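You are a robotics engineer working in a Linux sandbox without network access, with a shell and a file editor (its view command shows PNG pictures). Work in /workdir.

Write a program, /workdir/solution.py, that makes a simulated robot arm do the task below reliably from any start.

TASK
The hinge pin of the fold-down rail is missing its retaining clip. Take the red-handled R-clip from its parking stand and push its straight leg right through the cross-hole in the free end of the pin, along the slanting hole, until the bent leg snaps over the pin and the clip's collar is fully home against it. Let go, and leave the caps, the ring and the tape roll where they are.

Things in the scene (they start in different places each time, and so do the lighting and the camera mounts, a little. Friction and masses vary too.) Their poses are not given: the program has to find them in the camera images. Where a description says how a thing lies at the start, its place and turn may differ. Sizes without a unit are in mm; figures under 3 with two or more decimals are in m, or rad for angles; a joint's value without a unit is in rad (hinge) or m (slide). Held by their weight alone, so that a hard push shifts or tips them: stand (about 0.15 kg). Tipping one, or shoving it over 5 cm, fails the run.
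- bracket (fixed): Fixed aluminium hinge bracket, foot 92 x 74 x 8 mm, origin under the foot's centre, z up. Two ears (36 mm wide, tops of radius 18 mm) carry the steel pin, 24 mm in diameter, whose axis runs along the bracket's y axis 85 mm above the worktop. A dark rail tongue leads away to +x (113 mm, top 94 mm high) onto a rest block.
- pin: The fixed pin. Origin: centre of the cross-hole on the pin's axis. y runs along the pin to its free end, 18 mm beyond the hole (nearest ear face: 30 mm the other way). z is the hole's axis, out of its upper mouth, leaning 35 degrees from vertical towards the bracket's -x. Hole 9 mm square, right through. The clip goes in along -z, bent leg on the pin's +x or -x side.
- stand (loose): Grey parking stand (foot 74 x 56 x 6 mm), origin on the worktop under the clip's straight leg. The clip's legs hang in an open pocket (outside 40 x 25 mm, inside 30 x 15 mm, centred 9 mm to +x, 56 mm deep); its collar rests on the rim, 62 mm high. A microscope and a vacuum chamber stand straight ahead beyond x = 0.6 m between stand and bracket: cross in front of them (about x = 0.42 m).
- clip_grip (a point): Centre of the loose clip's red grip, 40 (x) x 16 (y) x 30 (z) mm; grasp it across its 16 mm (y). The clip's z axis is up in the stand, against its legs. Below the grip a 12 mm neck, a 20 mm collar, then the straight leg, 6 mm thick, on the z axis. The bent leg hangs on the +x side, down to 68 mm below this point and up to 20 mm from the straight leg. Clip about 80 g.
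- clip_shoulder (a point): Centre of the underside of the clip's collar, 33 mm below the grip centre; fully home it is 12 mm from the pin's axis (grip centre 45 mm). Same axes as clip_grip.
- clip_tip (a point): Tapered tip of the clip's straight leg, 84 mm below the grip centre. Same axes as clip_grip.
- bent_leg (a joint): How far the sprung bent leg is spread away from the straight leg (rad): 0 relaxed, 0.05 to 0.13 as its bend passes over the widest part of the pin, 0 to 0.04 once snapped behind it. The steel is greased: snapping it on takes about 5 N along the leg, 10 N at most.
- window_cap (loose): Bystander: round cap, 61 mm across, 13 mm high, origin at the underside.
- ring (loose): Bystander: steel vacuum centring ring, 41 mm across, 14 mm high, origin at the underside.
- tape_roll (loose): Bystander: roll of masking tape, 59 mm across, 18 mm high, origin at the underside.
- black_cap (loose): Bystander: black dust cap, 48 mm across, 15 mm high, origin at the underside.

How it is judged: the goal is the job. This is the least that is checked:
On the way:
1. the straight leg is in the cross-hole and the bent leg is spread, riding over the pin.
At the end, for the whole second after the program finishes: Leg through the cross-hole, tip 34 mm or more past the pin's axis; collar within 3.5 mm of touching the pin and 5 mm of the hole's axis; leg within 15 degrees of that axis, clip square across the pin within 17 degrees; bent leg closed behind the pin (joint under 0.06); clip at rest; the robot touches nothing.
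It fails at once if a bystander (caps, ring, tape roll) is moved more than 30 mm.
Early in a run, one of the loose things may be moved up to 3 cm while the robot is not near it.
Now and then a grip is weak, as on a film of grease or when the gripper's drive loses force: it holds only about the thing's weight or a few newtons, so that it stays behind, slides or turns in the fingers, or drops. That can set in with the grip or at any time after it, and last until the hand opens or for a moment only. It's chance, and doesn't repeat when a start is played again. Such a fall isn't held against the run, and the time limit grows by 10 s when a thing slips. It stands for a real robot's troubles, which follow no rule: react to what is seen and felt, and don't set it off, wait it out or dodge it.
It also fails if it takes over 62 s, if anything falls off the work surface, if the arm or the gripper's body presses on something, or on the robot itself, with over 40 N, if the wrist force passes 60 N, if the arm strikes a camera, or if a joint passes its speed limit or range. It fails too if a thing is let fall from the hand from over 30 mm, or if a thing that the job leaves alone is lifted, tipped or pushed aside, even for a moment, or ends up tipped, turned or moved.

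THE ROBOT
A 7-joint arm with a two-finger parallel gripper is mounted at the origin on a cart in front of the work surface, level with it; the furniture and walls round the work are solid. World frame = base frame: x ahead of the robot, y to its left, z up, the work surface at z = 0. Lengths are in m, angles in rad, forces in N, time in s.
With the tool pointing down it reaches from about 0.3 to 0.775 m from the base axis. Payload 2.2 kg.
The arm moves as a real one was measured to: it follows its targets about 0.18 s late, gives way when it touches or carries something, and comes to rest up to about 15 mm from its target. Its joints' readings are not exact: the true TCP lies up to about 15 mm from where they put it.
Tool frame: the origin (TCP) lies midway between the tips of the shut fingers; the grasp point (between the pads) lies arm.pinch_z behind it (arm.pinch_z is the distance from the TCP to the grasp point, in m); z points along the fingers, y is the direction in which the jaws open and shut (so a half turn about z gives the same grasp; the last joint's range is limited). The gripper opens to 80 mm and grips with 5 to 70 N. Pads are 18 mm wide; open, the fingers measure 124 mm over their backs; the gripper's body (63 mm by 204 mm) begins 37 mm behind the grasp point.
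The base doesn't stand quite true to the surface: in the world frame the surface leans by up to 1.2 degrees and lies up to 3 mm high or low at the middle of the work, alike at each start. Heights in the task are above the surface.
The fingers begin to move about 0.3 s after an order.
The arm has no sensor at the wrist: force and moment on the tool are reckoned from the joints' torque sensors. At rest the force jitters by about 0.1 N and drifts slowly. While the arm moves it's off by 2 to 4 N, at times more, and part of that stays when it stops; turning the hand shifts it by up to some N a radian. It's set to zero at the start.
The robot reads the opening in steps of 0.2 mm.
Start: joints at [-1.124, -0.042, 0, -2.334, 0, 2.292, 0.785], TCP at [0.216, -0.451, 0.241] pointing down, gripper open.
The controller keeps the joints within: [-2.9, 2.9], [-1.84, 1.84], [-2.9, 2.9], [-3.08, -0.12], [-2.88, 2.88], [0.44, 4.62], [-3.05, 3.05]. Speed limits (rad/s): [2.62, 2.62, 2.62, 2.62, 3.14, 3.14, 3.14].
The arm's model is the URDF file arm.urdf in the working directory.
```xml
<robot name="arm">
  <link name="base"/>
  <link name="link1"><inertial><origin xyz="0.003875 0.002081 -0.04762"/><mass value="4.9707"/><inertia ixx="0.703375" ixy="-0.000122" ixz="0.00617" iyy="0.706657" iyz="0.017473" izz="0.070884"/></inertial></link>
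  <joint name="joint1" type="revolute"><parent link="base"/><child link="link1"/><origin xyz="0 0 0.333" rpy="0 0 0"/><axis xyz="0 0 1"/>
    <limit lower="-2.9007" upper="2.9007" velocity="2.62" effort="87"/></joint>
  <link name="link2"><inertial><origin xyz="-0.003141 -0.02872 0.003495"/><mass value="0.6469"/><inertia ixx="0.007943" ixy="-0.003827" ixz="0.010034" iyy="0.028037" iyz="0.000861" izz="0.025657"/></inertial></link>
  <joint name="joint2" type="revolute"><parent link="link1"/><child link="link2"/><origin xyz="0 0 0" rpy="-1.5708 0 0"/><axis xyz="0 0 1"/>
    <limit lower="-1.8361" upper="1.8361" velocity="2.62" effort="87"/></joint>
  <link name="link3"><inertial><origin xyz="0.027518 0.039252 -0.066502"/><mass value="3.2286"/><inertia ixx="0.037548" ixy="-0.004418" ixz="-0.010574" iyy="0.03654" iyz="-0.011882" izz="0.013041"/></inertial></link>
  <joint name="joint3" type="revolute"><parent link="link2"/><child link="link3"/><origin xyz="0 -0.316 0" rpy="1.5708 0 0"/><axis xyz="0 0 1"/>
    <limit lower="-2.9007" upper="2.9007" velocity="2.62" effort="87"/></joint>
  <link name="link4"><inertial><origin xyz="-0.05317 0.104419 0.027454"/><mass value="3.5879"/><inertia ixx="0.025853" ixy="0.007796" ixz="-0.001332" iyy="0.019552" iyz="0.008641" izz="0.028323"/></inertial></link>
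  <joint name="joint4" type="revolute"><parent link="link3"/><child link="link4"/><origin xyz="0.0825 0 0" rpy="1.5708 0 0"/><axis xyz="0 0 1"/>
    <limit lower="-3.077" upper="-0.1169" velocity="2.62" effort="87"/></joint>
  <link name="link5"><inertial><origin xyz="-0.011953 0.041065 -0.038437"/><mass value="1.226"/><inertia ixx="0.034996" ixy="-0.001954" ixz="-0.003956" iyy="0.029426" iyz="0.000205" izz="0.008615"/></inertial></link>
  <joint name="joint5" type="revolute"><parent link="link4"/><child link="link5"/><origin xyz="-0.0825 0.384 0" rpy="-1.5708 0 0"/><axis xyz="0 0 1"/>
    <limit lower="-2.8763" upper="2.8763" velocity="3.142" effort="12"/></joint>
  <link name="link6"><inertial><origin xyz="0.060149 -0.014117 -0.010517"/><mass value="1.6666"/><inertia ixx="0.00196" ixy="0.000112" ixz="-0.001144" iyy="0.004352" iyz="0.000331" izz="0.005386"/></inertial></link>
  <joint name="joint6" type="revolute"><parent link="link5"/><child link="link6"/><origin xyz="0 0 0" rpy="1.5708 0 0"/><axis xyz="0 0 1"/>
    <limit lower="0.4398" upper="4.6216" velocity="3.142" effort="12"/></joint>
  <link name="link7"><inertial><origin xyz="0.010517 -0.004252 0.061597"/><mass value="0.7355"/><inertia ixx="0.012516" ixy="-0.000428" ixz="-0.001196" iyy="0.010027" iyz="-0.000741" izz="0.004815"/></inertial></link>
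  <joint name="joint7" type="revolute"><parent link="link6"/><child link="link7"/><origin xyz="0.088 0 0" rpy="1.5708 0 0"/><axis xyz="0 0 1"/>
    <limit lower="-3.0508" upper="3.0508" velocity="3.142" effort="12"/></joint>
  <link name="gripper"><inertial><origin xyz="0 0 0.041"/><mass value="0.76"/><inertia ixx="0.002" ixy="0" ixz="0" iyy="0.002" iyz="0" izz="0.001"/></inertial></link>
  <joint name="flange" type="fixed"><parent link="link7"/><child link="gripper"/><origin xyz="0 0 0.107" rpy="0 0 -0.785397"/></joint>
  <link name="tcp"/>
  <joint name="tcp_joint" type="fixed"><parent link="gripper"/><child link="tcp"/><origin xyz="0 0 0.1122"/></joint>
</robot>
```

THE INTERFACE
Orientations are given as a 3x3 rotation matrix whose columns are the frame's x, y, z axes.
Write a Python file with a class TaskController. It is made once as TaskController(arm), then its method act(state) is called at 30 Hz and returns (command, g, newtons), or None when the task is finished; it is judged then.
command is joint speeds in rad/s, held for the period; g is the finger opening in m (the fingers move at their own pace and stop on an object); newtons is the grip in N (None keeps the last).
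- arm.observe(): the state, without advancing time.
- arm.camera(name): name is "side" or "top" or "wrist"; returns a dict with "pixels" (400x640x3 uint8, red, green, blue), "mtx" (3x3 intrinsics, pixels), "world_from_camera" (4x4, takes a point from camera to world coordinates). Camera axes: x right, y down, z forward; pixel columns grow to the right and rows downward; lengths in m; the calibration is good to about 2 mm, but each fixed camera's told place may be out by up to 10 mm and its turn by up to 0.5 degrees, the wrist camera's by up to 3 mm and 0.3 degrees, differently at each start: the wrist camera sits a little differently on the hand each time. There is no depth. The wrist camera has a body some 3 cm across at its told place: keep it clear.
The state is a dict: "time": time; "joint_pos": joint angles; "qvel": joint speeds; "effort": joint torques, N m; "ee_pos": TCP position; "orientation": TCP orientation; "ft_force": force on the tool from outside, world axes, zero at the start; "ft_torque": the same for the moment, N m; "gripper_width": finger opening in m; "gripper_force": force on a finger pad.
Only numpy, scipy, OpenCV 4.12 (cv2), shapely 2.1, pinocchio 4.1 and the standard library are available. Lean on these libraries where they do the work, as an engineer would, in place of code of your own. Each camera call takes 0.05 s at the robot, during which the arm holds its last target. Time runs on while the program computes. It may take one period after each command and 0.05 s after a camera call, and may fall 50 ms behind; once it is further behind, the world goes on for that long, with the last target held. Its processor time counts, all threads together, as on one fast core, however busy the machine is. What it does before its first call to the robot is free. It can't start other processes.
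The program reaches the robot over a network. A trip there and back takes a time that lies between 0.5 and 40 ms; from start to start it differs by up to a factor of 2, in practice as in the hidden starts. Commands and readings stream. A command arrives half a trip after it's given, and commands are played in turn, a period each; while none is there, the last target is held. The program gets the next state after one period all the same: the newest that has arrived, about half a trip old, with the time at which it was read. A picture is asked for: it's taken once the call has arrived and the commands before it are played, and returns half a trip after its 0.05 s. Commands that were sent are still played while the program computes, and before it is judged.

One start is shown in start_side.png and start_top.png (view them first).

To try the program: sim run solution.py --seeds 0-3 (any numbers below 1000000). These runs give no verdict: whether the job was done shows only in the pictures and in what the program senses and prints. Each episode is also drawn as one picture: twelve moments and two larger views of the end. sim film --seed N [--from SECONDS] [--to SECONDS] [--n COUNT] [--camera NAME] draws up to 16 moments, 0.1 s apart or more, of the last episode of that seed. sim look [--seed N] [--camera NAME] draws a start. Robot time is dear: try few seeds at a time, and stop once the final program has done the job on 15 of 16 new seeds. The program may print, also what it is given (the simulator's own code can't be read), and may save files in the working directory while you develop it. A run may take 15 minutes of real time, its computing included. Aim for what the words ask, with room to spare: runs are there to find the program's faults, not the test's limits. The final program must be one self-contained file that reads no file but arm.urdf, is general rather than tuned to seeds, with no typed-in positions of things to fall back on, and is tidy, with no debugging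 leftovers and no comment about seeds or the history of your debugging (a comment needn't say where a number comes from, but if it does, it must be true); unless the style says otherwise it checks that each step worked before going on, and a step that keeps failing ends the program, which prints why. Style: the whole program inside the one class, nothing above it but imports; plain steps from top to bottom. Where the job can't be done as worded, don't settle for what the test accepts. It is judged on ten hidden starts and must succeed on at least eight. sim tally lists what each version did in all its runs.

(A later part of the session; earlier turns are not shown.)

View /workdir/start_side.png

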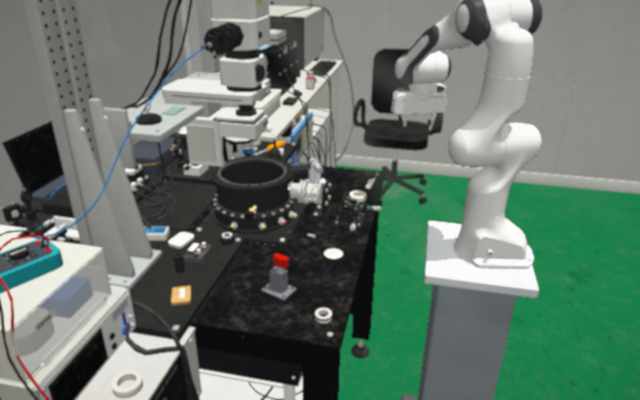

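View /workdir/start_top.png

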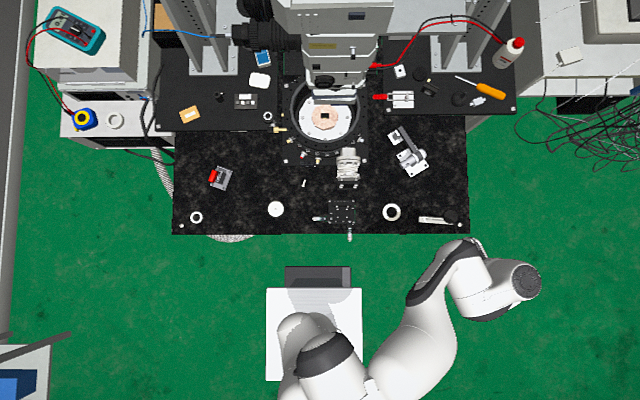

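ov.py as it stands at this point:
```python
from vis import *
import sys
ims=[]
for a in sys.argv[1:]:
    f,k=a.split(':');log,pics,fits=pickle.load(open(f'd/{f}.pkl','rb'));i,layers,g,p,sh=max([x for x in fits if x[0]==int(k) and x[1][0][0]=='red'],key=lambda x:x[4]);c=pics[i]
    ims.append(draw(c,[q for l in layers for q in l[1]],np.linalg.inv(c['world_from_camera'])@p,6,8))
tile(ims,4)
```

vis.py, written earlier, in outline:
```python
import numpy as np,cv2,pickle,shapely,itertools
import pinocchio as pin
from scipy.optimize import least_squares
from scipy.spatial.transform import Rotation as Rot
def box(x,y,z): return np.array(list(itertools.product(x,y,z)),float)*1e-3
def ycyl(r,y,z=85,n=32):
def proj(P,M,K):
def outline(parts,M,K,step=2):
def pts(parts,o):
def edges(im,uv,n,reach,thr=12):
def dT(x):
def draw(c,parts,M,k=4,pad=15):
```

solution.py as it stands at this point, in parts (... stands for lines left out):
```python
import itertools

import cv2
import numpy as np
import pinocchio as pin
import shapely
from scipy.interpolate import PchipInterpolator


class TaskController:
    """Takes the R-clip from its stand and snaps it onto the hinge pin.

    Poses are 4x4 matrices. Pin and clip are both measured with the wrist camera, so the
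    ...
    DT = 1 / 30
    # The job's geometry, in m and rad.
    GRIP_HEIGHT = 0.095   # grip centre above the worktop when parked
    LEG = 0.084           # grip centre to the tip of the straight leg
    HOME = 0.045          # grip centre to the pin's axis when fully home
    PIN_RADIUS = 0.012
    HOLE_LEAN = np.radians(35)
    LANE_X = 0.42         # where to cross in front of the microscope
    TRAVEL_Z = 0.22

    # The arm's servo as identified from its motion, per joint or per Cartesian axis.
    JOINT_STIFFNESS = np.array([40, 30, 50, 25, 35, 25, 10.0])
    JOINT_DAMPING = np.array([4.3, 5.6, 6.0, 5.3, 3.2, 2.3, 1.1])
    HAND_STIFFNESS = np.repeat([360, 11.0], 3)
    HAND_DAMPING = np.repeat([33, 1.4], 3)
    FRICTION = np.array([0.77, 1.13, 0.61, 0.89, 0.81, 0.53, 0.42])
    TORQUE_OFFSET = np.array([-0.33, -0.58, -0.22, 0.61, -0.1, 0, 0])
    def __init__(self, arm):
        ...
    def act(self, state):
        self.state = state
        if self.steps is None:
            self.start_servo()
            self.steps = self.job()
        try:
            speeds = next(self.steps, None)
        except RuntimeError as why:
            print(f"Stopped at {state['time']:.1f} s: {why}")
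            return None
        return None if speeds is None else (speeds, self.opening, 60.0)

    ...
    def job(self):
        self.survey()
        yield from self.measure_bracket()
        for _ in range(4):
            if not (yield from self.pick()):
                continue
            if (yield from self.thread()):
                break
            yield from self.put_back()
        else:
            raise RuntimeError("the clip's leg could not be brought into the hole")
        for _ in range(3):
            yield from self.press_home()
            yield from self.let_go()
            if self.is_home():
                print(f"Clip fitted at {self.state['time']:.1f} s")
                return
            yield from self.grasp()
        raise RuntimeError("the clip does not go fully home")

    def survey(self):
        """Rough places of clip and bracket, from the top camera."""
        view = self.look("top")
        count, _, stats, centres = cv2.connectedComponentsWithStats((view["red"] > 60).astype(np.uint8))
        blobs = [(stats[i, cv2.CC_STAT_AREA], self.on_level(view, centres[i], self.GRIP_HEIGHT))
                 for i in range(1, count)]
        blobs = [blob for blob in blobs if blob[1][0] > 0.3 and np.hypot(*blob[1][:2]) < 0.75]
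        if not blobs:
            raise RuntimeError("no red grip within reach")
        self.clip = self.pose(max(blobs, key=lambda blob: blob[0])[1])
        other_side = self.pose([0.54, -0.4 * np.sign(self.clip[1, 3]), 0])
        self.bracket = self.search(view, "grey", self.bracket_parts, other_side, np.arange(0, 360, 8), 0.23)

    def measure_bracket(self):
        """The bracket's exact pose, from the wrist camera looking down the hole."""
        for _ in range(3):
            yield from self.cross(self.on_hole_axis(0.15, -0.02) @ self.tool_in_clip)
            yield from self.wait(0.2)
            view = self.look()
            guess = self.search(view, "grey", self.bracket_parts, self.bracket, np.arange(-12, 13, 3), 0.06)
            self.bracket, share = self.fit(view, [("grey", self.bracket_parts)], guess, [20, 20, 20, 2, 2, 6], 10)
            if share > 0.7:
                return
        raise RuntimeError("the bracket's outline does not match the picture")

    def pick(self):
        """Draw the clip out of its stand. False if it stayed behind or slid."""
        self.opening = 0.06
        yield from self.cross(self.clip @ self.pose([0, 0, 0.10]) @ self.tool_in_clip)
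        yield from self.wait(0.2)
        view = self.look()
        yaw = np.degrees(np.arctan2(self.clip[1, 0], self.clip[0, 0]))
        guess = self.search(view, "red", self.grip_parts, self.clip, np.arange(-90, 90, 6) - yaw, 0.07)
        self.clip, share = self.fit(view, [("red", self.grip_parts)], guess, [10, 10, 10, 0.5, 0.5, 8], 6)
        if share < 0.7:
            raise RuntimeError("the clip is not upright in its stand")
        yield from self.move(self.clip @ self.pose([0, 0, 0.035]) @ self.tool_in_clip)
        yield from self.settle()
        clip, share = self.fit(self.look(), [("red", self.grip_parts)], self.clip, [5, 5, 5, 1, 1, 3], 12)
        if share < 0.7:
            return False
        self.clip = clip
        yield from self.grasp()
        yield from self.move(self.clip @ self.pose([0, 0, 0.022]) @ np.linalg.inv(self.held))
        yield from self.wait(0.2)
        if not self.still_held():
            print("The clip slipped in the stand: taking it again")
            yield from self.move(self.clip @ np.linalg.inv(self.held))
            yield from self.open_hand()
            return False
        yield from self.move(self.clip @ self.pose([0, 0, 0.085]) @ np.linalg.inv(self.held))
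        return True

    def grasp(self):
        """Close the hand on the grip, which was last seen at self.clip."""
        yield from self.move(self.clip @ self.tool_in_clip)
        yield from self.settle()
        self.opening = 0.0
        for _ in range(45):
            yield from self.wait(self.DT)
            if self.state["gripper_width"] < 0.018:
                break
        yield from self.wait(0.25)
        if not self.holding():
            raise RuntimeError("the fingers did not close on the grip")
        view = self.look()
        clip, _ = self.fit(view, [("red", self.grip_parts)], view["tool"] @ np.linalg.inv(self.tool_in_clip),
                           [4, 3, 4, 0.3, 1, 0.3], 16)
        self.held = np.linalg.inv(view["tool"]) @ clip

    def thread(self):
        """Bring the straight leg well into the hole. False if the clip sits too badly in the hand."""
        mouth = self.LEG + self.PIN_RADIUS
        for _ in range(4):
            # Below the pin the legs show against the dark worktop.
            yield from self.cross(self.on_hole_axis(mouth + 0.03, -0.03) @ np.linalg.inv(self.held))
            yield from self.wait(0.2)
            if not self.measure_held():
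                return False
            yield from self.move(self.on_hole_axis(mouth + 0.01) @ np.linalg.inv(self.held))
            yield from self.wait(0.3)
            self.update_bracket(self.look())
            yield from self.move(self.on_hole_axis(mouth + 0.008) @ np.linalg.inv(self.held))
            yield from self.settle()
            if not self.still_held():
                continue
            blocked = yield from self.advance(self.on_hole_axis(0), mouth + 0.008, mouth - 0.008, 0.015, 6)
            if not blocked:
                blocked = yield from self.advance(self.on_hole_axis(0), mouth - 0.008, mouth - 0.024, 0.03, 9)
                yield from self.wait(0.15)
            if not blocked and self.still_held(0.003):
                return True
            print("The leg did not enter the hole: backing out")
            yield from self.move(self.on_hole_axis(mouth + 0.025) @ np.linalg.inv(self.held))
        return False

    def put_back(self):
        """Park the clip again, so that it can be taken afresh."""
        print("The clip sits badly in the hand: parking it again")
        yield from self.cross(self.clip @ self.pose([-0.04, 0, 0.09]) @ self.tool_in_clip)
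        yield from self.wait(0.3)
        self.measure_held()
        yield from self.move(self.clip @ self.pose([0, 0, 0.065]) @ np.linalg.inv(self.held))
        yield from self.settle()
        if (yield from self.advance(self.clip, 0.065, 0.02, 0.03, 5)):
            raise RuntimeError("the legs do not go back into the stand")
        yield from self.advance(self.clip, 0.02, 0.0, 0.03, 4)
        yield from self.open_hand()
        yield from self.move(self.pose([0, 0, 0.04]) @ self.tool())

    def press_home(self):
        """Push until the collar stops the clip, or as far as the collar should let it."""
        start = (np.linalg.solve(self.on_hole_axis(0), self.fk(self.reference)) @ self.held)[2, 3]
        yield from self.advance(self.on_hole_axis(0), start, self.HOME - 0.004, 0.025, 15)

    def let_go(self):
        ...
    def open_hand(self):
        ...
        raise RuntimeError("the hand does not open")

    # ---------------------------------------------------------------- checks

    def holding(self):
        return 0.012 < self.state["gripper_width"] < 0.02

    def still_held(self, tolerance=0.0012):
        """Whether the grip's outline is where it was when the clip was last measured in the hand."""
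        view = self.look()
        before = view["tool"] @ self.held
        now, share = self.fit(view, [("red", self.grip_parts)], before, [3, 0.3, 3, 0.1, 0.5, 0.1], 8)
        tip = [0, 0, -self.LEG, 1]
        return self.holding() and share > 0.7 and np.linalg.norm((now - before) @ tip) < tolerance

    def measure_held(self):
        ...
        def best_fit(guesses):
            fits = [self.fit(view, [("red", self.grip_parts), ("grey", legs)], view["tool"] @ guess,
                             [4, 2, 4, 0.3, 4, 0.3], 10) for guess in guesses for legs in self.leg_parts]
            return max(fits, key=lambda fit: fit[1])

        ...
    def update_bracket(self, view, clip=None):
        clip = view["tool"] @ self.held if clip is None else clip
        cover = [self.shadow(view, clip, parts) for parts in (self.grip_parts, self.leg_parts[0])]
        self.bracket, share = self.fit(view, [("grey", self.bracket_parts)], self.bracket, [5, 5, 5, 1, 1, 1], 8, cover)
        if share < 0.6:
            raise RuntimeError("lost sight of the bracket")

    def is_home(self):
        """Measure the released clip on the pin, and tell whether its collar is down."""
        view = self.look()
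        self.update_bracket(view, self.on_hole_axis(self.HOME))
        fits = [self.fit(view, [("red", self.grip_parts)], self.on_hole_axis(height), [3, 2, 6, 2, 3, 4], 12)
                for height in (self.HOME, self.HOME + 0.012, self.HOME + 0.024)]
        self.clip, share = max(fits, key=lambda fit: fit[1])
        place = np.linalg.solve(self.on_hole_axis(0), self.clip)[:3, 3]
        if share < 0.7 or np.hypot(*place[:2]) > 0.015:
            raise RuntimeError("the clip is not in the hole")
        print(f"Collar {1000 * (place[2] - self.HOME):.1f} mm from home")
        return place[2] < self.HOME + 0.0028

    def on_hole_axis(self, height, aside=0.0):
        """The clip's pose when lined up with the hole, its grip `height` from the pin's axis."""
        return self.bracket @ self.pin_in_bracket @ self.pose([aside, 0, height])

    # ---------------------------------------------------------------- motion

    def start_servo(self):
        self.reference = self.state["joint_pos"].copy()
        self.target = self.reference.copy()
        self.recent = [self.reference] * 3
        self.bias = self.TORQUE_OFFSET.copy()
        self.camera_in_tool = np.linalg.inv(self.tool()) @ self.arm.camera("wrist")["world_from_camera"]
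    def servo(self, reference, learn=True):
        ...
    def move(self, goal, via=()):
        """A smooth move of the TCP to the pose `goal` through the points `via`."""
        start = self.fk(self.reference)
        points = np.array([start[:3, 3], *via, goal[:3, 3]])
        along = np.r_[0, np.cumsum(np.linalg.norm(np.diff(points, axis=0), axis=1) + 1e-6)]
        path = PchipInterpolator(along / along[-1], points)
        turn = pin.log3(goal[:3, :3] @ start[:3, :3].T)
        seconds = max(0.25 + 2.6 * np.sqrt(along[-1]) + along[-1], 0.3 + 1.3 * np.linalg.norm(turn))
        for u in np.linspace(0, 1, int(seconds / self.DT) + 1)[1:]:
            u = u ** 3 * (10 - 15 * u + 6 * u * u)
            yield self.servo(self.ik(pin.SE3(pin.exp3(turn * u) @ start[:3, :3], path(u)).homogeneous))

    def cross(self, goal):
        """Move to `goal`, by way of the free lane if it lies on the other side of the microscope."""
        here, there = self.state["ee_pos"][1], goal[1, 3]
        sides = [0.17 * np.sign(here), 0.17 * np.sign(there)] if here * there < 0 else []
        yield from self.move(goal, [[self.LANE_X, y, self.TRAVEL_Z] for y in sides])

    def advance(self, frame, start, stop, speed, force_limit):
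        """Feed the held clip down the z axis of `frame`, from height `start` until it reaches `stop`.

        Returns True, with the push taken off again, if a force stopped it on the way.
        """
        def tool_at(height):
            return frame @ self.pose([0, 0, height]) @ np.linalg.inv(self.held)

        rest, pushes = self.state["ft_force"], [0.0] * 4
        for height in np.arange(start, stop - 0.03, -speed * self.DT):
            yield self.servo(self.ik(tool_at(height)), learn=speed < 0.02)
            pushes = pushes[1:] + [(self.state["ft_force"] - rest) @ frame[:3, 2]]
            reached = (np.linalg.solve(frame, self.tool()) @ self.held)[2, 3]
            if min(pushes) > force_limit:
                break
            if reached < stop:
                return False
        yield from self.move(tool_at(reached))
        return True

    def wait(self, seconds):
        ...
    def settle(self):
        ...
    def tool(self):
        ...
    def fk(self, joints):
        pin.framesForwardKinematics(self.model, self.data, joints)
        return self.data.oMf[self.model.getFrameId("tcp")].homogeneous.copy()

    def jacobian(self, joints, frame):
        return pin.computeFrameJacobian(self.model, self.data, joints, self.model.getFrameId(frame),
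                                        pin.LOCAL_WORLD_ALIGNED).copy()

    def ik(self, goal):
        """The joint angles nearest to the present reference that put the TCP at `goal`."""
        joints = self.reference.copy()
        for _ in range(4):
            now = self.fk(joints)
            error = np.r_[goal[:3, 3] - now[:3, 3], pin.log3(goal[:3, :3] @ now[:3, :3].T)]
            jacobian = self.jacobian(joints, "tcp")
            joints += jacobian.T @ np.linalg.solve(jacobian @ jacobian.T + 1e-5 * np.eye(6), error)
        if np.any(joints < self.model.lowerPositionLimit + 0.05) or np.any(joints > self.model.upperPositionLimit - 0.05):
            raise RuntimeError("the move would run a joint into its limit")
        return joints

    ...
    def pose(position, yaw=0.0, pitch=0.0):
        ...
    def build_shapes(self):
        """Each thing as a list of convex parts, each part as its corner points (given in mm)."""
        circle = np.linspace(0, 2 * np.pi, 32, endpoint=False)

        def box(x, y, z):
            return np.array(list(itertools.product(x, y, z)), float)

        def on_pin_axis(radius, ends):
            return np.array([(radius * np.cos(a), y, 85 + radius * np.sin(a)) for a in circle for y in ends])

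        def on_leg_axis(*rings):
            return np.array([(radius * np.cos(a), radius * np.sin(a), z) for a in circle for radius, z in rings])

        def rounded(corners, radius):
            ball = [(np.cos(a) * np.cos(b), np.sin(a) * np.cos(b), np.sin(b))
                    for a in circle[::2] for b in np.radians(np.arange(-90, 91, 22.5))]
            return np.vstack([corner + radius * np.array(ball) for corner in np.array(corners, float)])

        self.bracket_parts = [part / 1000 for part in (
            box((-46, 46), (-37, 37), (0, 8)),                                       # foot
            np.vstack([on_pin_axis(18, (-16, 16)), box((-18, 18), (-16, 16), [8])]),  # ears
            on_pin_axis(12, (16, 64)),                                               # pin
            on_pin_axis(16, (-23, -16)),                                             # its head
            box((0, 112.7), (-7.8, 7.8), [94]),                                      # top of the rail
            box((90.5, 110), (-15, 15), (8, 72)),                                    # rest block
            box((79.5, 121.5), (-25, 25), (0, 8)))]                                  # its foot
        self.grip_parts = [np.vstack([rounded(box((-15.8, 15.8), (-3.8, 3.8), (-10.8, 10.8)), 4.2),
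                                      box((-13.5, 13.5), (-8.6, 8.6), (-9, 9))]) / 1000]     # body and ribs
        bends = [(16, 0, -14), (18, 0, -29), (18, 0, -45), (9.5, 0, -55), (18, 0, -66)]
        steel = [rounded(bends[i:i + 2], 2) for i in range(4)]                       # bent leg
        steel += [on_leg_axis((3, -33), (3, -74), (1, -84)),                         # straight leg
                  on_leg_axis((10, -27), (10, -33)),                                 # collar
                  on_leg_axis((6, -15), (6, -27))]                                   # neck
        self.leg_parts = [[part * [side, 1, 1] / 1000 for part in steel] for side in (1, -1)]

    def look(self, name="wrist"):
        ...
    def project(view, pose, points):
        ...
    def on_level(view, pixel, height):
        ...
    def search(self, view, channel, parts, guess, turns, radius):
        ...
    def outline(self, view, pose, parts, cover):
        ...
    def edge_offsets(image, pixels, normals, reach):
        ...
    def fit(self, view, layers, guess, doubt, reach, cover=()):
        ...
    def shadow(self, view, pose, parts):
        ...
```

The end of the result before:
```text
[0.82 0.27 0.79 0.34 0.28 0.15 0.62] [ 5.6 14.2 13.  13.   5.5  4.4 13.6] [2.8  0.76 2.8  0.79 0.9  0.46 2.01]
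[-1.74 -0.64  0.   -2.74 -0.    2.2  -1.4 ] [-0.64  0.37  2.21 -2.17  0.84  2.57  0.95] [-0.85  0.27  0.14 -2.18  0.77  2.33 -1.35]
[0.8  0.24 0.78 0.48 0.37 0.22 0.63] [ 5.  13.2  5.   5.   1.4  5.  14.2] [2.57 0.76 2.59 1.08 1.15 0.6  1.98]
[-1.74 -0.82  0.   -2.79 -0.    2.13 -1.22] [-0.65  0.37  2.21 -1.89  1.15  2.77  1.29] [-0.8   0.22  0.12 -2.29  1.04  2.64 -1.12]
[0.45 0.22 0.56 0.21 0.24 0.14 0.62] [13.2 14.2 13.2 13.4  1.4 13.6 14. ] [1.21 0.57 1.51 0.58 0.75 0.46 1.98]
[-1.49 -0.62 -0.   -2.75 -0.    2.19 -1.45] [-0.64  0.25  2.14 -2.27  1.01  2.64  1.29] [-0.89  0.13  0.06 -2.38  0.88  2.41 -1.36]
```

```bash
cd /workdir; python3 - <<'E'
s=open('solution.py').read()
a=s.index("        seconds = max(0.25"); b=s.index("    def cross(")
s=s[:a]+'''        marks, joints = np.linspace(0, 1, 25), [self.reference]
        for u in marks[1:]:
            joints.append(self.ik(pin.SE3(pin.exp3(turn * u) @ start[:3, :3], path(u)).homogeneous, joints[-1]))
        route = CubicSpline(marks, joints)
        seconds = max(0.25 + 2.6 * np.sqrt(along[-1]) + along[-1], 0.3 + 1.1 * np.abs(route(marks, 1)).max())
        for u in np.linspace(0, 1, int(seconds / self.DT) + 1)[1:]:
            yield self.servo(route(u ** 3 * (10 - 15 * u + 6 * u * u)))

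'''+s[b:]
s=s.replace("import PchipInterpolator","import CubicSpline, PchipInterpolator")
s=s.replace('''    def ik(self, goal):
        """The joint angles nearest to the present reference that put the TCP at `goal`."""
        joints = self.reference.copy()
''','''    def ik(self, goal, near):
        """Joint angles close to `near` that put the TCP at `goal`, with the elbow kept upright."""
        joints, freedom = near.copy(), np.diag([1, 1, 0.03, 1, 1, 1, 1])
''').replace("joints += jacobian.T @ np.linalg.solve(jacobian @ jacobian.T + 1e-5","joints += freedom @ jacobian.T @ np.linalg.solve(jacobian @ freedom @ jacobian.T + 1e-5")
s=s.replace("self.ik(tool_at(height))","self.ik(tool_at(height), self.reference)")
s=s.replace("def advance(self, frame, start, stop,","def advance(self, frame, stop,").replace("from height `start` until it reaches `stop`","until it reaches the height `stop`")
s=s.replace('''        rest, pushes =''','''        def height_of(tool):
            return (np.linalg.solve(frame, tool) @ self.held)[2, 3]

        start = height_of(self.fk(self.reference)) - speed * self.DT
        rest, pushes =''').replace("reached = (np.linalg.solve(frame, self.tool()) @ self.held)[2, 3]","reached = height_of(self.tool())")
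s=s.replace("mouth + 0.008, mouth - 0.008,","mouth - 0.008,").replace("mouth - 0.008, mouth - 0.024,","mouth - 0.022,").replace("self.clip, 0.065, 0.02,","self.clip, 0.02,").replace("self.clip, 0.02, 0.0,","self.clip, 0.0,")
s=s.replace("""        start = (np.linalg.solve(self.on_hole_axis(0), self.fk(self.reference)) @ self.held)[2, 3]
""","").replace("(0), start, self.HOME - 0.004, 0.025, 15","(0), self.HOME - 0.004, 0.025, 12")
s=s.replace('''        self.grip_parts = [np.vstack([rounded(box((-15.8, 15.8), (-3.8, 3.8), (-10.8, 10.8)), 4.2),
                                      box((-13.5, 13.5), (-8.6, 8.6), (-9, 9))]) / 1000]     # body and ribs
''','''        body = rounded(box((-15.8, 15.8), (-3.8, 3.8), (-10.8, 10.8)), 4.2)
        self.grip_parts = [np.vstack([body, box((-13.5, 13.5), (-8.6, 8.6), (-9, 9))]) / 1000]   # with its ribs
        self.held_parts = [body / 1000]                                              # the pads hide the ribs
''')
s=s.replace('self.fit(view, [("red", self.grip_parts)], view["tool"]','self.fit(view, [("red", self.held_parts)], view["tool"]').replace('[("red", self.grip_parts)], before','[("red", self.held_parts)], before').replace('[("red", self.grip_parts), ("grey", legs)]','[("red", self.held_parts), ("grey", legs)]')
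open('solution.py','w').write(s)
t=open('dev_tail.txt').read()
t=t.replace("if VERB:","if VERB or (len(layers)==2 and sh>.7):").replace("VERB=True","VERB=False")
t=t.replace("            f=f'd/r","            w=[(x['time'],x['gripper_force']) for x,_ in s.log if x['gripper_width']<.0165];print('shares',' '.join(f'{f[4]:.2f}' for f in s.fits[:24]),'| weak frames',sum(f<50 for t,f in w))\n            f=f'd/r")
open('dev_tail.txt','w').write(t)
E
cat solution.py dev_tail.txt > dev.py; sim run dev.py --seeds 4-11
```

```text
seed 4: ran (27.86 s)
  peaks (forces smoothed over 0.04 s; joint_speed as a share of its limit): {'wrist_N': 18.85, 'joint_speed': 0.49}
  printed:
    19.1 pic7 clip 0.80 [ 460.1 -300.7  175. ] [ -2.6 -36.3  19.2] hand [-2.1 -0.8 -9.6] [0.1 2.  0.2] 32ms
    Collar 1.1 mm from home
    Clip fitted at 26.5 s
    shares 0.94 0.99 1.00 0.79 0.80 0.80 0.50 0.88 0.79 0.79 0.86 1.00 0.99 0.99 | weak frames 0
    d/r1798524.pkl
seed 5: ran (27.69 s)
  peaks (forces smoothed over 0.04 s; joint_speed as a share of its limit): {'wrist_N': 19.23, 'joint_speed': 0.51}
  printed:
    18.8 pic7 clip 0.81 [ 451.5 -333.6  176.8] [ -2.2 -35.8  25.6] hand [ -1.3   0.1 -10.4] [0.2 1.6 0.2] 32ms
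    Collar 0.5 mm from home
    Clip fitted at 26.3 s
    shares 0.94 1.00 1.00 0.78 0.78 0.81 0.15 0.89 0.81 0.81 0.86 0.95 0.97 0.84 | weak frames 0
    d/r1798430.pkl
seed 6: ran (27.99 s)
  peaks (forces smoothed over 0.04 s; joint_speed as a share of its limit): {'wrist_N': 18.61, 'joint_speed': 0.51}
  printed:
    19.1 pic7 clip 0.90 [ 416.8 -376.5  178.3] [ -2.4 -35.3  29.4] hand [ -1.3   0.3 -10.3] [ 0.4  1.8 -0.4] 36ms
    Collar 1.1 mm from home
    Clip fitted at 26.6 s
    shares 0.97 1.00 1.00 0.91 0.92 0.90 0.57 0.96 0.90 0.90 0.92 0.99 0.99 0.94 | weak frames 0
    d/r1798520.pkl
seed 7: ran (27.89 s, 0.43 s of it while the program computed)
  peaks (forces smoothed over 0.04 s; joint_speed as a share of its limit): {'wrist_N': 20.03, 'joint_speed': 0.51}
  printed:
    17.7 pic7 clip 0.73 [ 437.4 -400.   177.3] [ -2.8 -35.3  24. ] hand [-1.4 -1.8 -9.4] [-0.   1.6  0. ] 39ms
    17.7 pic7 clip 0.73 [ 437.4 -399.9  177.1] [ -2.9 -35.6  24.1] hand [-1.5 -1.8 -9.2] [-0.1  1.9  0. ] 36ms
    17.7 pic7 clip 0.73 [ 437.4 -399.9  177.1] [ -2.9 -35.5  24.1] hand [-1.5 -1.8 -9.3] [-0.1  1.8  0. ] 36ms
    17.7 pic7 clip 0.72 [ 437.4 -399.8  176.6] [ -2.9 -35.5  24. ] hand [-1.7 -1.9 -8.8] [-0.1  1.8  0. ] 44ms
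    17.7 pic7 clip 0.73 [ 437.4 -399.9  177.2] [ -2.9 -35.3  24.1] hand [-1.5 -1.8 -9.3] [-0.   1.6  0. ] 40ms
    17.7 pic7 clip 0.72 [ 437.4 -399.8  176.7] [ -2.9 -35.4  24. ] hand [-1.7 -1.9 -8.9] [-0.1  1.8  0. ] 40ms
    17.7 pic7 clip 0.72 [ 437.4 -400.   177.3] [ -2.9 -35.2  24.1] hand [-1.4 -1.7 -9.5] [-0.   1.5 -0. ] 36ms
    Collar 0.7 mm from home
    Clip fitted at 26.5 s
    shares 0.96 1.00 1.00 0.75 0.75 0.73 0.58 0.73 0.11 0.14 0.13 0.73 0.22 0.72 0.22 0.73 0.61 0.72 0.59 0.72 0.40 0.69 0.53 0.43 | weak frames 0
    d/r1798907.pkl
seed 8: ran (28.97 s, 0.45 s of it while the program computed)
  peaks (forces smoothed over 0.04 s; joint_speed as a share of its limit): {'wrist_N': 19.17, 'joint_speed': 0.51}
  printed:
    19.4 pic7 clip 0.74 [ 416.5 -326.6  175. ] [ -2.4 -35.1  42.8] hand [ -1.6  -1.9 -10. ] [-0.1  1.8  0.4] 40ms
    19.4 pic7 clip 0.74 [ 416.5 -326.6  175. ] [ -2.5 -35.3  42.9] hand [-1.6 -1.9 -9.9] [-0.2  1.9  0.3] 40ms
    19.4 pic7 clip 0.74 [ 416.5 -326.6  175. ] [ -2.5 -35.2  42.9] hand [ -1.6  -1.9 -10. ] [-0.2  1.8  0.3] 40ms
    19.4 pic7 clip 0.74 [ 416.5 -326.6  174.8] [ -2.6 -35.2  42.9] hand [-1.7 -2.  -9.8] [-0.2  1.9  0.3] 36ms
    19.4 pic7 clip 0.74 [ 416.5 -326.6  175. ] [ -2.5 -35.1  42.9] hand [ -1.6  -1.9 -10. ] [-0.1  1.7  0.3] 40ms
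    19.4 pic7 clip 0.74 [ 416.5 -326.5  174.8] [ -2.6 -35.1  42.9] hand [-1.7 -2.  -9.8] [-0.2  1.7  0.3] 36ms
    19.4 pic7 clip 0.74 [ 416.5 -326.6  175.1] [ -2.5 -35.   42.9] hand [ -1.5  -1.9 -10. ] [-0.1  1.6  0.3] 40ms
    19.4 pic7 clip 0.74 [ 416.5 -326.5  174.7] [ -2.5 -35.   42.9] hand [-1.7 -2.  -9.7] [-0.2  1.6  0.3] 40ms
    Collar 1.2 mm from home
    Clip fitted at 27.6 s
    shares 0.96 1.00 1.00 0.75 0.75 0.74 0.33 0.74 0.17 0.17 0.19 0.74 0.16 0.74 0.23 0.74 0.28 0.74 0.35 0.74 0.45 0.74 0.54 0.12 | weak frames 0
    d/r1803371.pkl
seed 9: ran (27.08 s)
  peaks (forces smoothed over 0.04 s; joint_speed as a share of its limit): {'wrist_N': 15.8, 'joint_speed': 0.51}
  printed:
    18.1 pic7 clip 0.89 [ 388.6 -448.   175.7] [ -2.4 -34.9  42.7] hand [ -0.8   0.5 -10.4] [-0.   1.6 -0.1] 44ms
    Collar 1.0 mm from home
    Clip fitted at 25.7 s
    shares 0.94 1.00 1.00 0.91 0.89 0.89 0.52 0.94 0.89 0.89 0.88 0.98 0.98 0.93 | weak frames 0
    d/r1803302.pkl
seed 10: ran (27.39 s, 0.5 s of it while the program computed)
  peaks (forces smoothed over 0.04 s; joint_speed as a share of its limit): {'wrist_N': 19.29, 'joint_speed': 0.51}
  printed:
    17.9 pic7 clip 0.73 [ 397.3 -413.4  175.3] [ -2.1 -35.2  21. ] hand [-1.3 -2.6 -9.1] [0.1 1.5 0.2] 40ms
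    17.9 pic7 clip 0.73 [ 397.3 -413.4  175.2] [ -2.2 -35.4  21. ] hand [-1.3 -2.6 -9.1] [0.1 1.6 0.2] 40ms
    17.9 pic7 clip 0.71 [ 397.4 -413.2  174.8] [ -2.2 -35.6  20.9] hand [-1.4 -2.7 -8.6] [-0.   1.9  0.2] 44ms
    17.9 pic7 clip 0.73 [ 397.3 -413.4  175.3] [ -2.2 -35.3  21. ] hand [-1.3 -2.6 -9.1] [0.1 1.5 0.1] 40ms
    17.9 pic7 clip 0.75 [ 397.3 -413.3  174.8] [ -2.2 -35.4  21. ] hand [-1.5 -2.7 -8.7] [-0.   1.6  0.2] 36ms
    17.9 pic7 clip 0.73 [ 397.3 -413.4  175.3] [ -2.2 -35.2  21. ] hand [-1.3 -2.6 -9.1] [0.1 1.5 0.1] 41ms
    17.9 pic7 clip 0.72 [ 397.3 -413.3  175. ] [ -2.2 -35.2  21. ] hand [-1.4 -2.7 -8.9] [0.  1.5 0.1] 40ms
    17.9 pic7 clip 0.73 [ 397.3 -413.4  175.3] [ -2.2 -35.1  21. ] hand [-1.3 -2.6 -9.1] [0.1 1.4 0.1] 40ms
    17.9 pic7 clip 0.72 [ 397.3 -413.4  175.5] [ -2.1 -34.9  21. ] hand [-1.2 -2.6 -9.3] [0.1 1.2 0.1] 40ms
    Collar 0.8 mm from home
    Clip fitted at 26.0 s
    shares 0.98 1.00 1.00 0.73 0.74 0.73 0.63 0.73 0.17 0.71 0.18 0.73 0.25 0.75 0.19 0.73 0.66 0.72 0.64 0.73 0.61 0.16 0.30 0.72 | weak frames 318
    d/r1803881.pkl
seed 11: ran (27.58 s)
  peaks (forces smoothed over 0.04 s; joint_speed as a share of its limit): {'wrist_N': 18.35, 'joint_speed': 0.5}
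  printed:
    18.7 pic7 clip 0.89 [ 389.5 -359.3  175.1] [ -2.6 -35.4  16.9] hand [ -1.1   0.1 -11. ] [ 0.3  1.5 -0. ] 40ms
    Collar 0.9 mm from home
    Clip fitted at 26.2 s
    shares 0.97 0.98 0.99 0.91 0.91 0.89 0.53 0.96 0.96 0.93 0.88 1.00 1.00 1.00 | weak frames 0
    d/r1803687.pkl
seed 4 drawn, picture: /workdir/pics/film_16_4.png
seed 5 drawn, picture: /workdir/pics/film_16_5.png
seed 6 drawn, picture: /workdir/pics/film_16_6.png
seed 7 drawn, picture: /workdir/pics/film_16_7.png
seed 8 drawn, picture: /workdir/pics/film_16_8.png
seed 9 drawn, picture: /workdir/pics/film_16_9.png
seed 10 drawn, picture: /workdir/pics/film_16_10.png
seed 11 drawn, picture: /workdir/pics/film_16_11.png
8 run
```

```bash
cd /workdir; python3 ov.py r1803881:7 r1798907:7 r1803687:7 r1803881:11;python3 - <<'E'
import pickle,numpy as np
log,pics,fits=pickle.load(open('d/r1803881.pkl','rb'))
print([(round(s['time'],1),round(s['gripper_force'],1),round(s['gripper_width']*1e3,1)) for s,_ in log[300::12]])
E
```

View /workdir/m.png

```text
[(10.3, 0.0, 60.0), (10.7, 0.0, 60.0), (11.1, 0.0, 31.1), (11.5, 60.0, 15.7), (11.9, 60.0, 15.7), (12.3, 24.2, 15.9), (12.8, 24.2, 15.9), (13.2, 24.2, 15.9), (13.6, 24.2, 15.9), (14.0, 24.2, 15.9), (14.4, 24.2, 15.9), (14.8, 24.2, 15.9), (15.2, 24.2, 15.9), (15.6, 24.2, 15.9), (16.0, 24.2, 15.9), (16.4, 24.2, 15.9), (16.8, 24.2, 15.9), (17.2, 24.2, 15.9), (17.6, 24.2, 15.9), (18.5, 24.2, 15.9), (18.9, 24.2, 15.9), (19.3, 24.2, 15.9), (19.8, 24.2, 15.9), (20.2, 24.2, 15.9), (20.6, 24.2, 15.9), (21.0, 24.2, 15.9), (21.4, 24.2, 15.9), (21.8, 24.2, 15.9), (22.3, 24.2, 15.9), (22.7, 24.2, 15.9), (23.1, 24.2, 15.9), (23.5, 60.0, 15.7), (23.9, 60.0, 15.7), (24.3, 60.0, 15.7), (24.7, 0.0, 25.0), (25.1, 0.0, 44.9), (25.5, 0.0, 45.1), (25.9, 0.0, 45.1)]
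```

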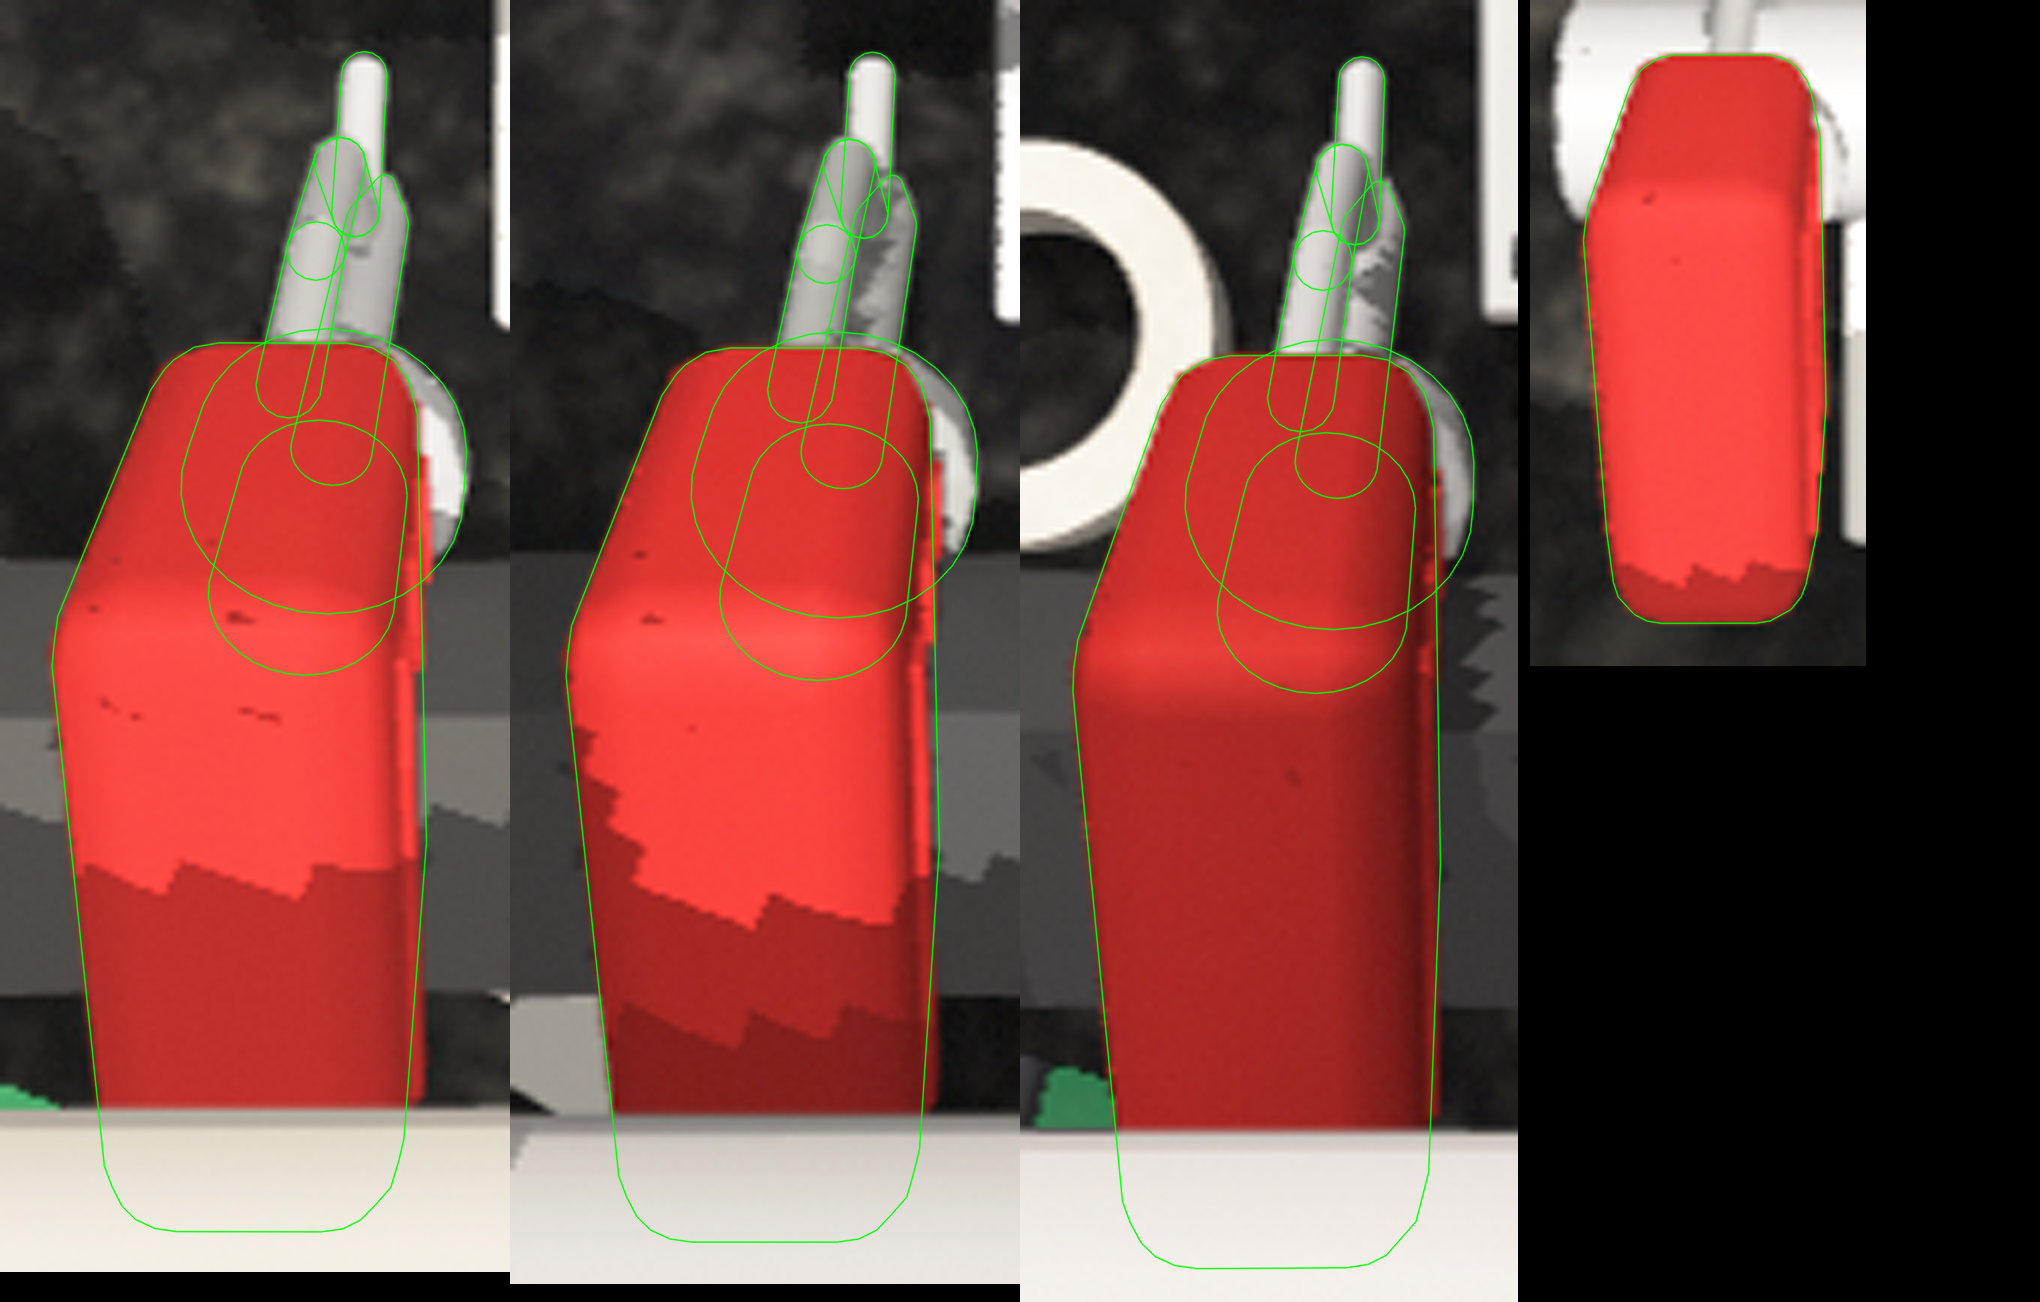

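```bash
cd /workdir; python3 - <<'E'
s=open('solution.py').read()
def rep(a,b):
    global s
    assert a in s,a
    s=s.replace(a,b)
rep("self.opening, 60.0)","self.opening, self.GRIP_FORCE)")
rep("    TRAVEL_Z = 0.22\n","    TRAVEL_Z = 0.22\n    GRIP_FORCE = 70.0\n")
rep("""        self.held_parts = [body / 1000]                                              # the pads hide the ribs
""","""        self.near_finger = [box((-11, 11), (5, 30), (-22, 1)) / 1000]                # on the camera's side, tool frame
""")
a=s.index("        yield from self.grasp()\n        yield from self.move(self.clip @ self.pose([0, 0, 0.022])"); b=s.index("    def grasp(")
s=s[:a]+'''        yield from self.grasp()
        yield from self.move(self.holding_at(self.clip, 0.02))
        yield from self.wait(0.2)
        if self.track_held() > 0.0015 or self.state["gripper_force"] < self.GRIP_FORCE / 2:
            print("The grip is weak: taking the clip again")
            yield from self.advance(self.clip, 0.0, 0.03, 4)
            yield from self.open_hand()
            return False
        yield from self.move(self.holding_at(self.clip, 0.085))
        if not self.holding():
            print("The clip slid out over the stand: taking it again")
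            yield from self.open_hand()
            return False
        return True

'''+s[b:]
a=s.index("        view = self.look()\n        clip, _ = self.fit(view"); b=s.index("    def press_home(")
s=s[:a]+'''        self.held = np.linalg.inv(self.tool_in_clip)
        self.track_held()

    def thread(self):
        """Bring the straight leg well into the hole. False if the clip sits too badly in the hand."""
        mouth = self.LEG + self.PIN_RADIUS
        for _ in range(4):
            # Below the pin the legs show against the dark worktop.
            yield from self.cross(self.holding_at(self.on_hole_axis(0, -0.03), mouth + 0.03))
            yield from self.wait(0.2)
            if not self.measure_held() or not self.sits_square():
                return False
            yield from self.move(self.holding_at(self.on_hole_axis(0), mouth + 0.01))
            yield from self.wait(0.3)
            view = self.look()
            self.update_bracket(view, view["tool"] @ self.held)
            yield from self.move(self.holding_at(self.on_hole_axis(0), mouth + 0.008))
            yield from self.settle()
            if self.track_held() > 0.0012:
                print("The clip moved in the hand: lining it up again")
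                continue
            if not (yield from self.advance(self.on_hole_axis(0), mouth - 0.008, 0.015, 6)):
                yield from self.advance(self.on_hole_axis(0), mouth - 0.022, 0.03, 8)
            yield from self.wait(0.15)
            self.track_held()
            tip = np.linalg.solve(self.on_hole_axis(0), self.tool() @ self.held @ [0, 0, -self.LEG, 1])
            if tip[2] < -0.002 and np.hypot(*tip[:2]) < 0.009:
                return True
            print("The leg did not enter the hole: backing out")
            yield from self.move(self.holding_at(self.on_hole_axis(0), mouth + 0.025))
        return False

    def put_back(self):
        """Park the clip again, so that it can be taken afresh."""
        print("The clip sits badly in the hand: parking it again")
        for _ in range(3):
            yield from self.cross(self.clip @ self.pose([-0.04, 0, 0.095]) @ self.tool_in_clip)
            yield from self.wait(0.3)
            if not self.measure_held():
                continue
            yield from self.move(self.holding_at(self.clip, 0.075))
            yield from self.move(self.holding_at(self.clip, 0.06))
            yield from self.settle()
            if self.track_held() < 0.003 and not (yield from self.advance(self.clip, 0.02, 0.025, 5)):
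                yield from self.advance(self.clip, 0.0, 0.03, 4)
                yield from self.open_hand()
                yield from self.move(self.pose([0, 0, 0.04]) @ self.tool())
                return
            yield from self.move(self.holding_at(self.clip, 0.08))
        raise RuntimeError("the legs do not go back into the stand")

'''+s[b:]
a=s.index("    def still_held("); b=s.index("    def is_home(")
s=s[:a]+'''    def sits_square(self):
        slip = self.tool_in_clip @ self.held
        return np.linalg.norm(slip[:3, 3]) < 0.012 and slip[2, 2] > np.cos(np.radians(15))

    def fit_held(self, view, guess, pitch_doubt, legs=None):
        """Fit the clip's pose in the hand, where the pads leave it free only to slide and to pitch."""
        layers = [("red", self.grip_parts)] + ([("grey", legs)] if legs else [])
        finger = self.shadow(view, view["tool"], self.near_finger)
        clip, share = self.fit(view, layers, view["tool"] @ guess, [4, 2, 4, 0.3, pitch_doubt, 0.3], 12, [finger])
        return np.linalg.solve(view["tool"], clip), share

    def track_held(self):
        """Update the clip's pose in the hand from its grip alone. Returns how far the tip has moved."""
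        view, before = self.look(), self.held
        fits = [self.fit_held(view, before, 0.5)]
        if fits[0][1] < 0.8:
            fits += [self.fit_held(view, before @ self.pose([0, 0, slide]), 3) for slide in (-0.016, -0.008, 0.008, 0.016)]
        now, share = max(fits, key=lambda fit: fit[1])
        if share < 0.7 or not self.holding():
            return np.inf
        self.held = now
        return np.linalg.norm((now - before) @ [0, 0, -self.LEG, 1])

    def measure_held(self):
        """Measure the clip's pose in the hand from grip and legs. False if the outline does not match."""
        if not self.holding():
            raise RuntimeError("the clip has fallen out of the hand")
        view = self.look()
        fits = [self.fit_held(view, self.held, 4, legs) for legs in self.leg_parts]
        if max(share for _, share in fits) < 0.8:
            square = np.linalg.inv(self.tool_in_clip)
            fits += [self.fit_held(view, square @ self.pose([0, 0, 0], pitch=pitch) @ self.pose([0, 0, -slide]), 6, legs)
                     for pitch in np.radians(np.arange(-30, 41, 10)) for slide in (0, 0.01) for legs in self.leg_parts]
        held, share = max(fits, key=lambda fit: fit[1])
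        if share > 0.6:
            self.held = held
        return share > 0.6

    def update_bracket(self, view, clip):
        cover = [self.shadow(view, clip, parts) for parts in (self.grip_parts, self.leg_parts[0])]
        self.bracket, share = self.fit(view, [("grey", self.bracket_parts)], self.bracket, [5, 5, 5, 1, 1, 1], 8, cover)
        if share < 0.6:
            raise RuntimeError("lost sight of the bracket")

'''+s[b:]
rep('''    # ---------------------------------------------------------------- motion
''','''    def holding_at(self, frame, height):
        """The tool pose that puts the held clip `height` up the z axis of `frame`."""
        return frame @ self.pose([0, 0, height]) @ np.linalg.inv(self.held)

    # ---------------------------------------------------------------- motion
''')
rep('''        def tool_at(height):
            return frame @ self.pose([0, 0, height]) @ np.linalg.inv(self.held)

''','')
rep("tool_at(height)","self.holding_at(frame, height)");rep("tool_at(reached)","self.holding_at(frame, reached)")
open('solution.py','w').write(s)
E
cat > off.py <<'E'
from vis import *
import solution,glob
class A: pinch_z=.0088
s=solution.TaskController(A());s.state={'gripper_width':.016}
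for f in sorted(glob.glob('d/r18*.pkl'))+sorted(glob.glob('d/r179*.pkl')):
    log,pics,fits=pickle.load(open(f,'rb'));s.camera_in_tool=np.linalg.inv(s.fk(log[0][0]['joint_pos']))@pics[0]['world_from_camera']
    s.held=np.linalg.inv(s.tool_in_clip);o=[]
    for i in (5,6,7,9,10):
        s.arm.camera=lambda n:pics[i]
        r=s.measure_held() if i==7 else s.track_held()*1e3
        h=s.tool_in_clip@s.held
        o.append(f"{r:.1f} sh{s.fit_held(s.look(),s.held,1,s.leg_parts[0] if i==7 else None)[1]:.2f} p{np.degrees(h[0,2]):.1f} tip{(h@[0,0,-.084,1])[0]*1e3:.1f}")
    print(f,' | '.join(o))
E
python3 off.py
```

```text
d/r1803302.pkl 0.6 sh0.99 p-0.3 tip-0.1 | 0.5 sh0.99 p-0.6 tip0.1 | 1.0 sh0.93 p-1.6 tip1.4 | 0.2 sh1.00 p-1.7 tip1.6 | 0.1 sh0.99 p-1.8 tip1.7
d/r1803371.pkl 1.7 sh0.99 p-0.2 tip-0.7 | 0.4 sh0.99 p-0.5 tip-0.6 | 1.0 sh0.95 p-1.7 tip1.0 | 0.2 sh0.99 p-1.8 tip1.2 | 0.1 sh0.98 p-1.8 tip1.2
d/r1803687.pkl 0.8 sh1.00 p-0.3 tip-0.8 | 0.4 sh1.00 p-0.6 tip-0.4 | 1.0 sh0.97 p-1.6 tip0.8 | 0.1 sh0.98 p-1.7 tip1.0 | 0.3 sh0.98 p-1.8 tip1.2
d/r1803881.pkl 2.8 sh0.98 p-0.3 tip-0.5 | 0.4 sh0.98 p-0.6 tip-0.1 | 1.0 sh0.96 p-1.4 tip0.8 | 0.2 sh0.96 p-1.5 tip1.0 | 0.2 sh0.97 p-1.6 tip1.1
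d/r1798430.pkl 1.0 sh0.88 p-0.2 tip-0.9 | 0.3 sh0.87 p-0.4 tip-0.6 | 1.0 sh0.88 p-1.7 tip0.7 | 0.2 sh0.88 p-1.8 tip0.8 | 0.2 sh0.88 p-1.9 tip0.9
d/r1798520.pkl 1.1 sh0.98 p-0.4 tip-0.7 | 0.5 sh0.98 p-0.7 tip-0.2 | 1.0 sh0.96 p-2.0 tip1.1 | 0.6 sh1.00 p-2.1 tip1.5 | 0.1 sh1.00 p-2.1 tip1.5
d/r1798524.pkl 1.4 sh0.87 p-0.3 tip-1.2 | 0.4 sh0.87 p-0.5 tip-0.8 | 1.0 sh0.89 p-1.9 tip0.7 | 0.2 sh0.89 p-2.1 tip0.9 | 0.2 sh0.89 p-2.2 tip1.1
d/r1798907.pkl 1.8 sh0.99 p-0.3 tip-0.5 | 0.4 sh0.99 p-0.6 tip-0.1 | 1.0 sh0.95 p-1.6 tip0.9 | 0.1 sh0.98 p-1.6 tip0.9 | 0.1 sh0.98 p-1.6 tip0.9
```

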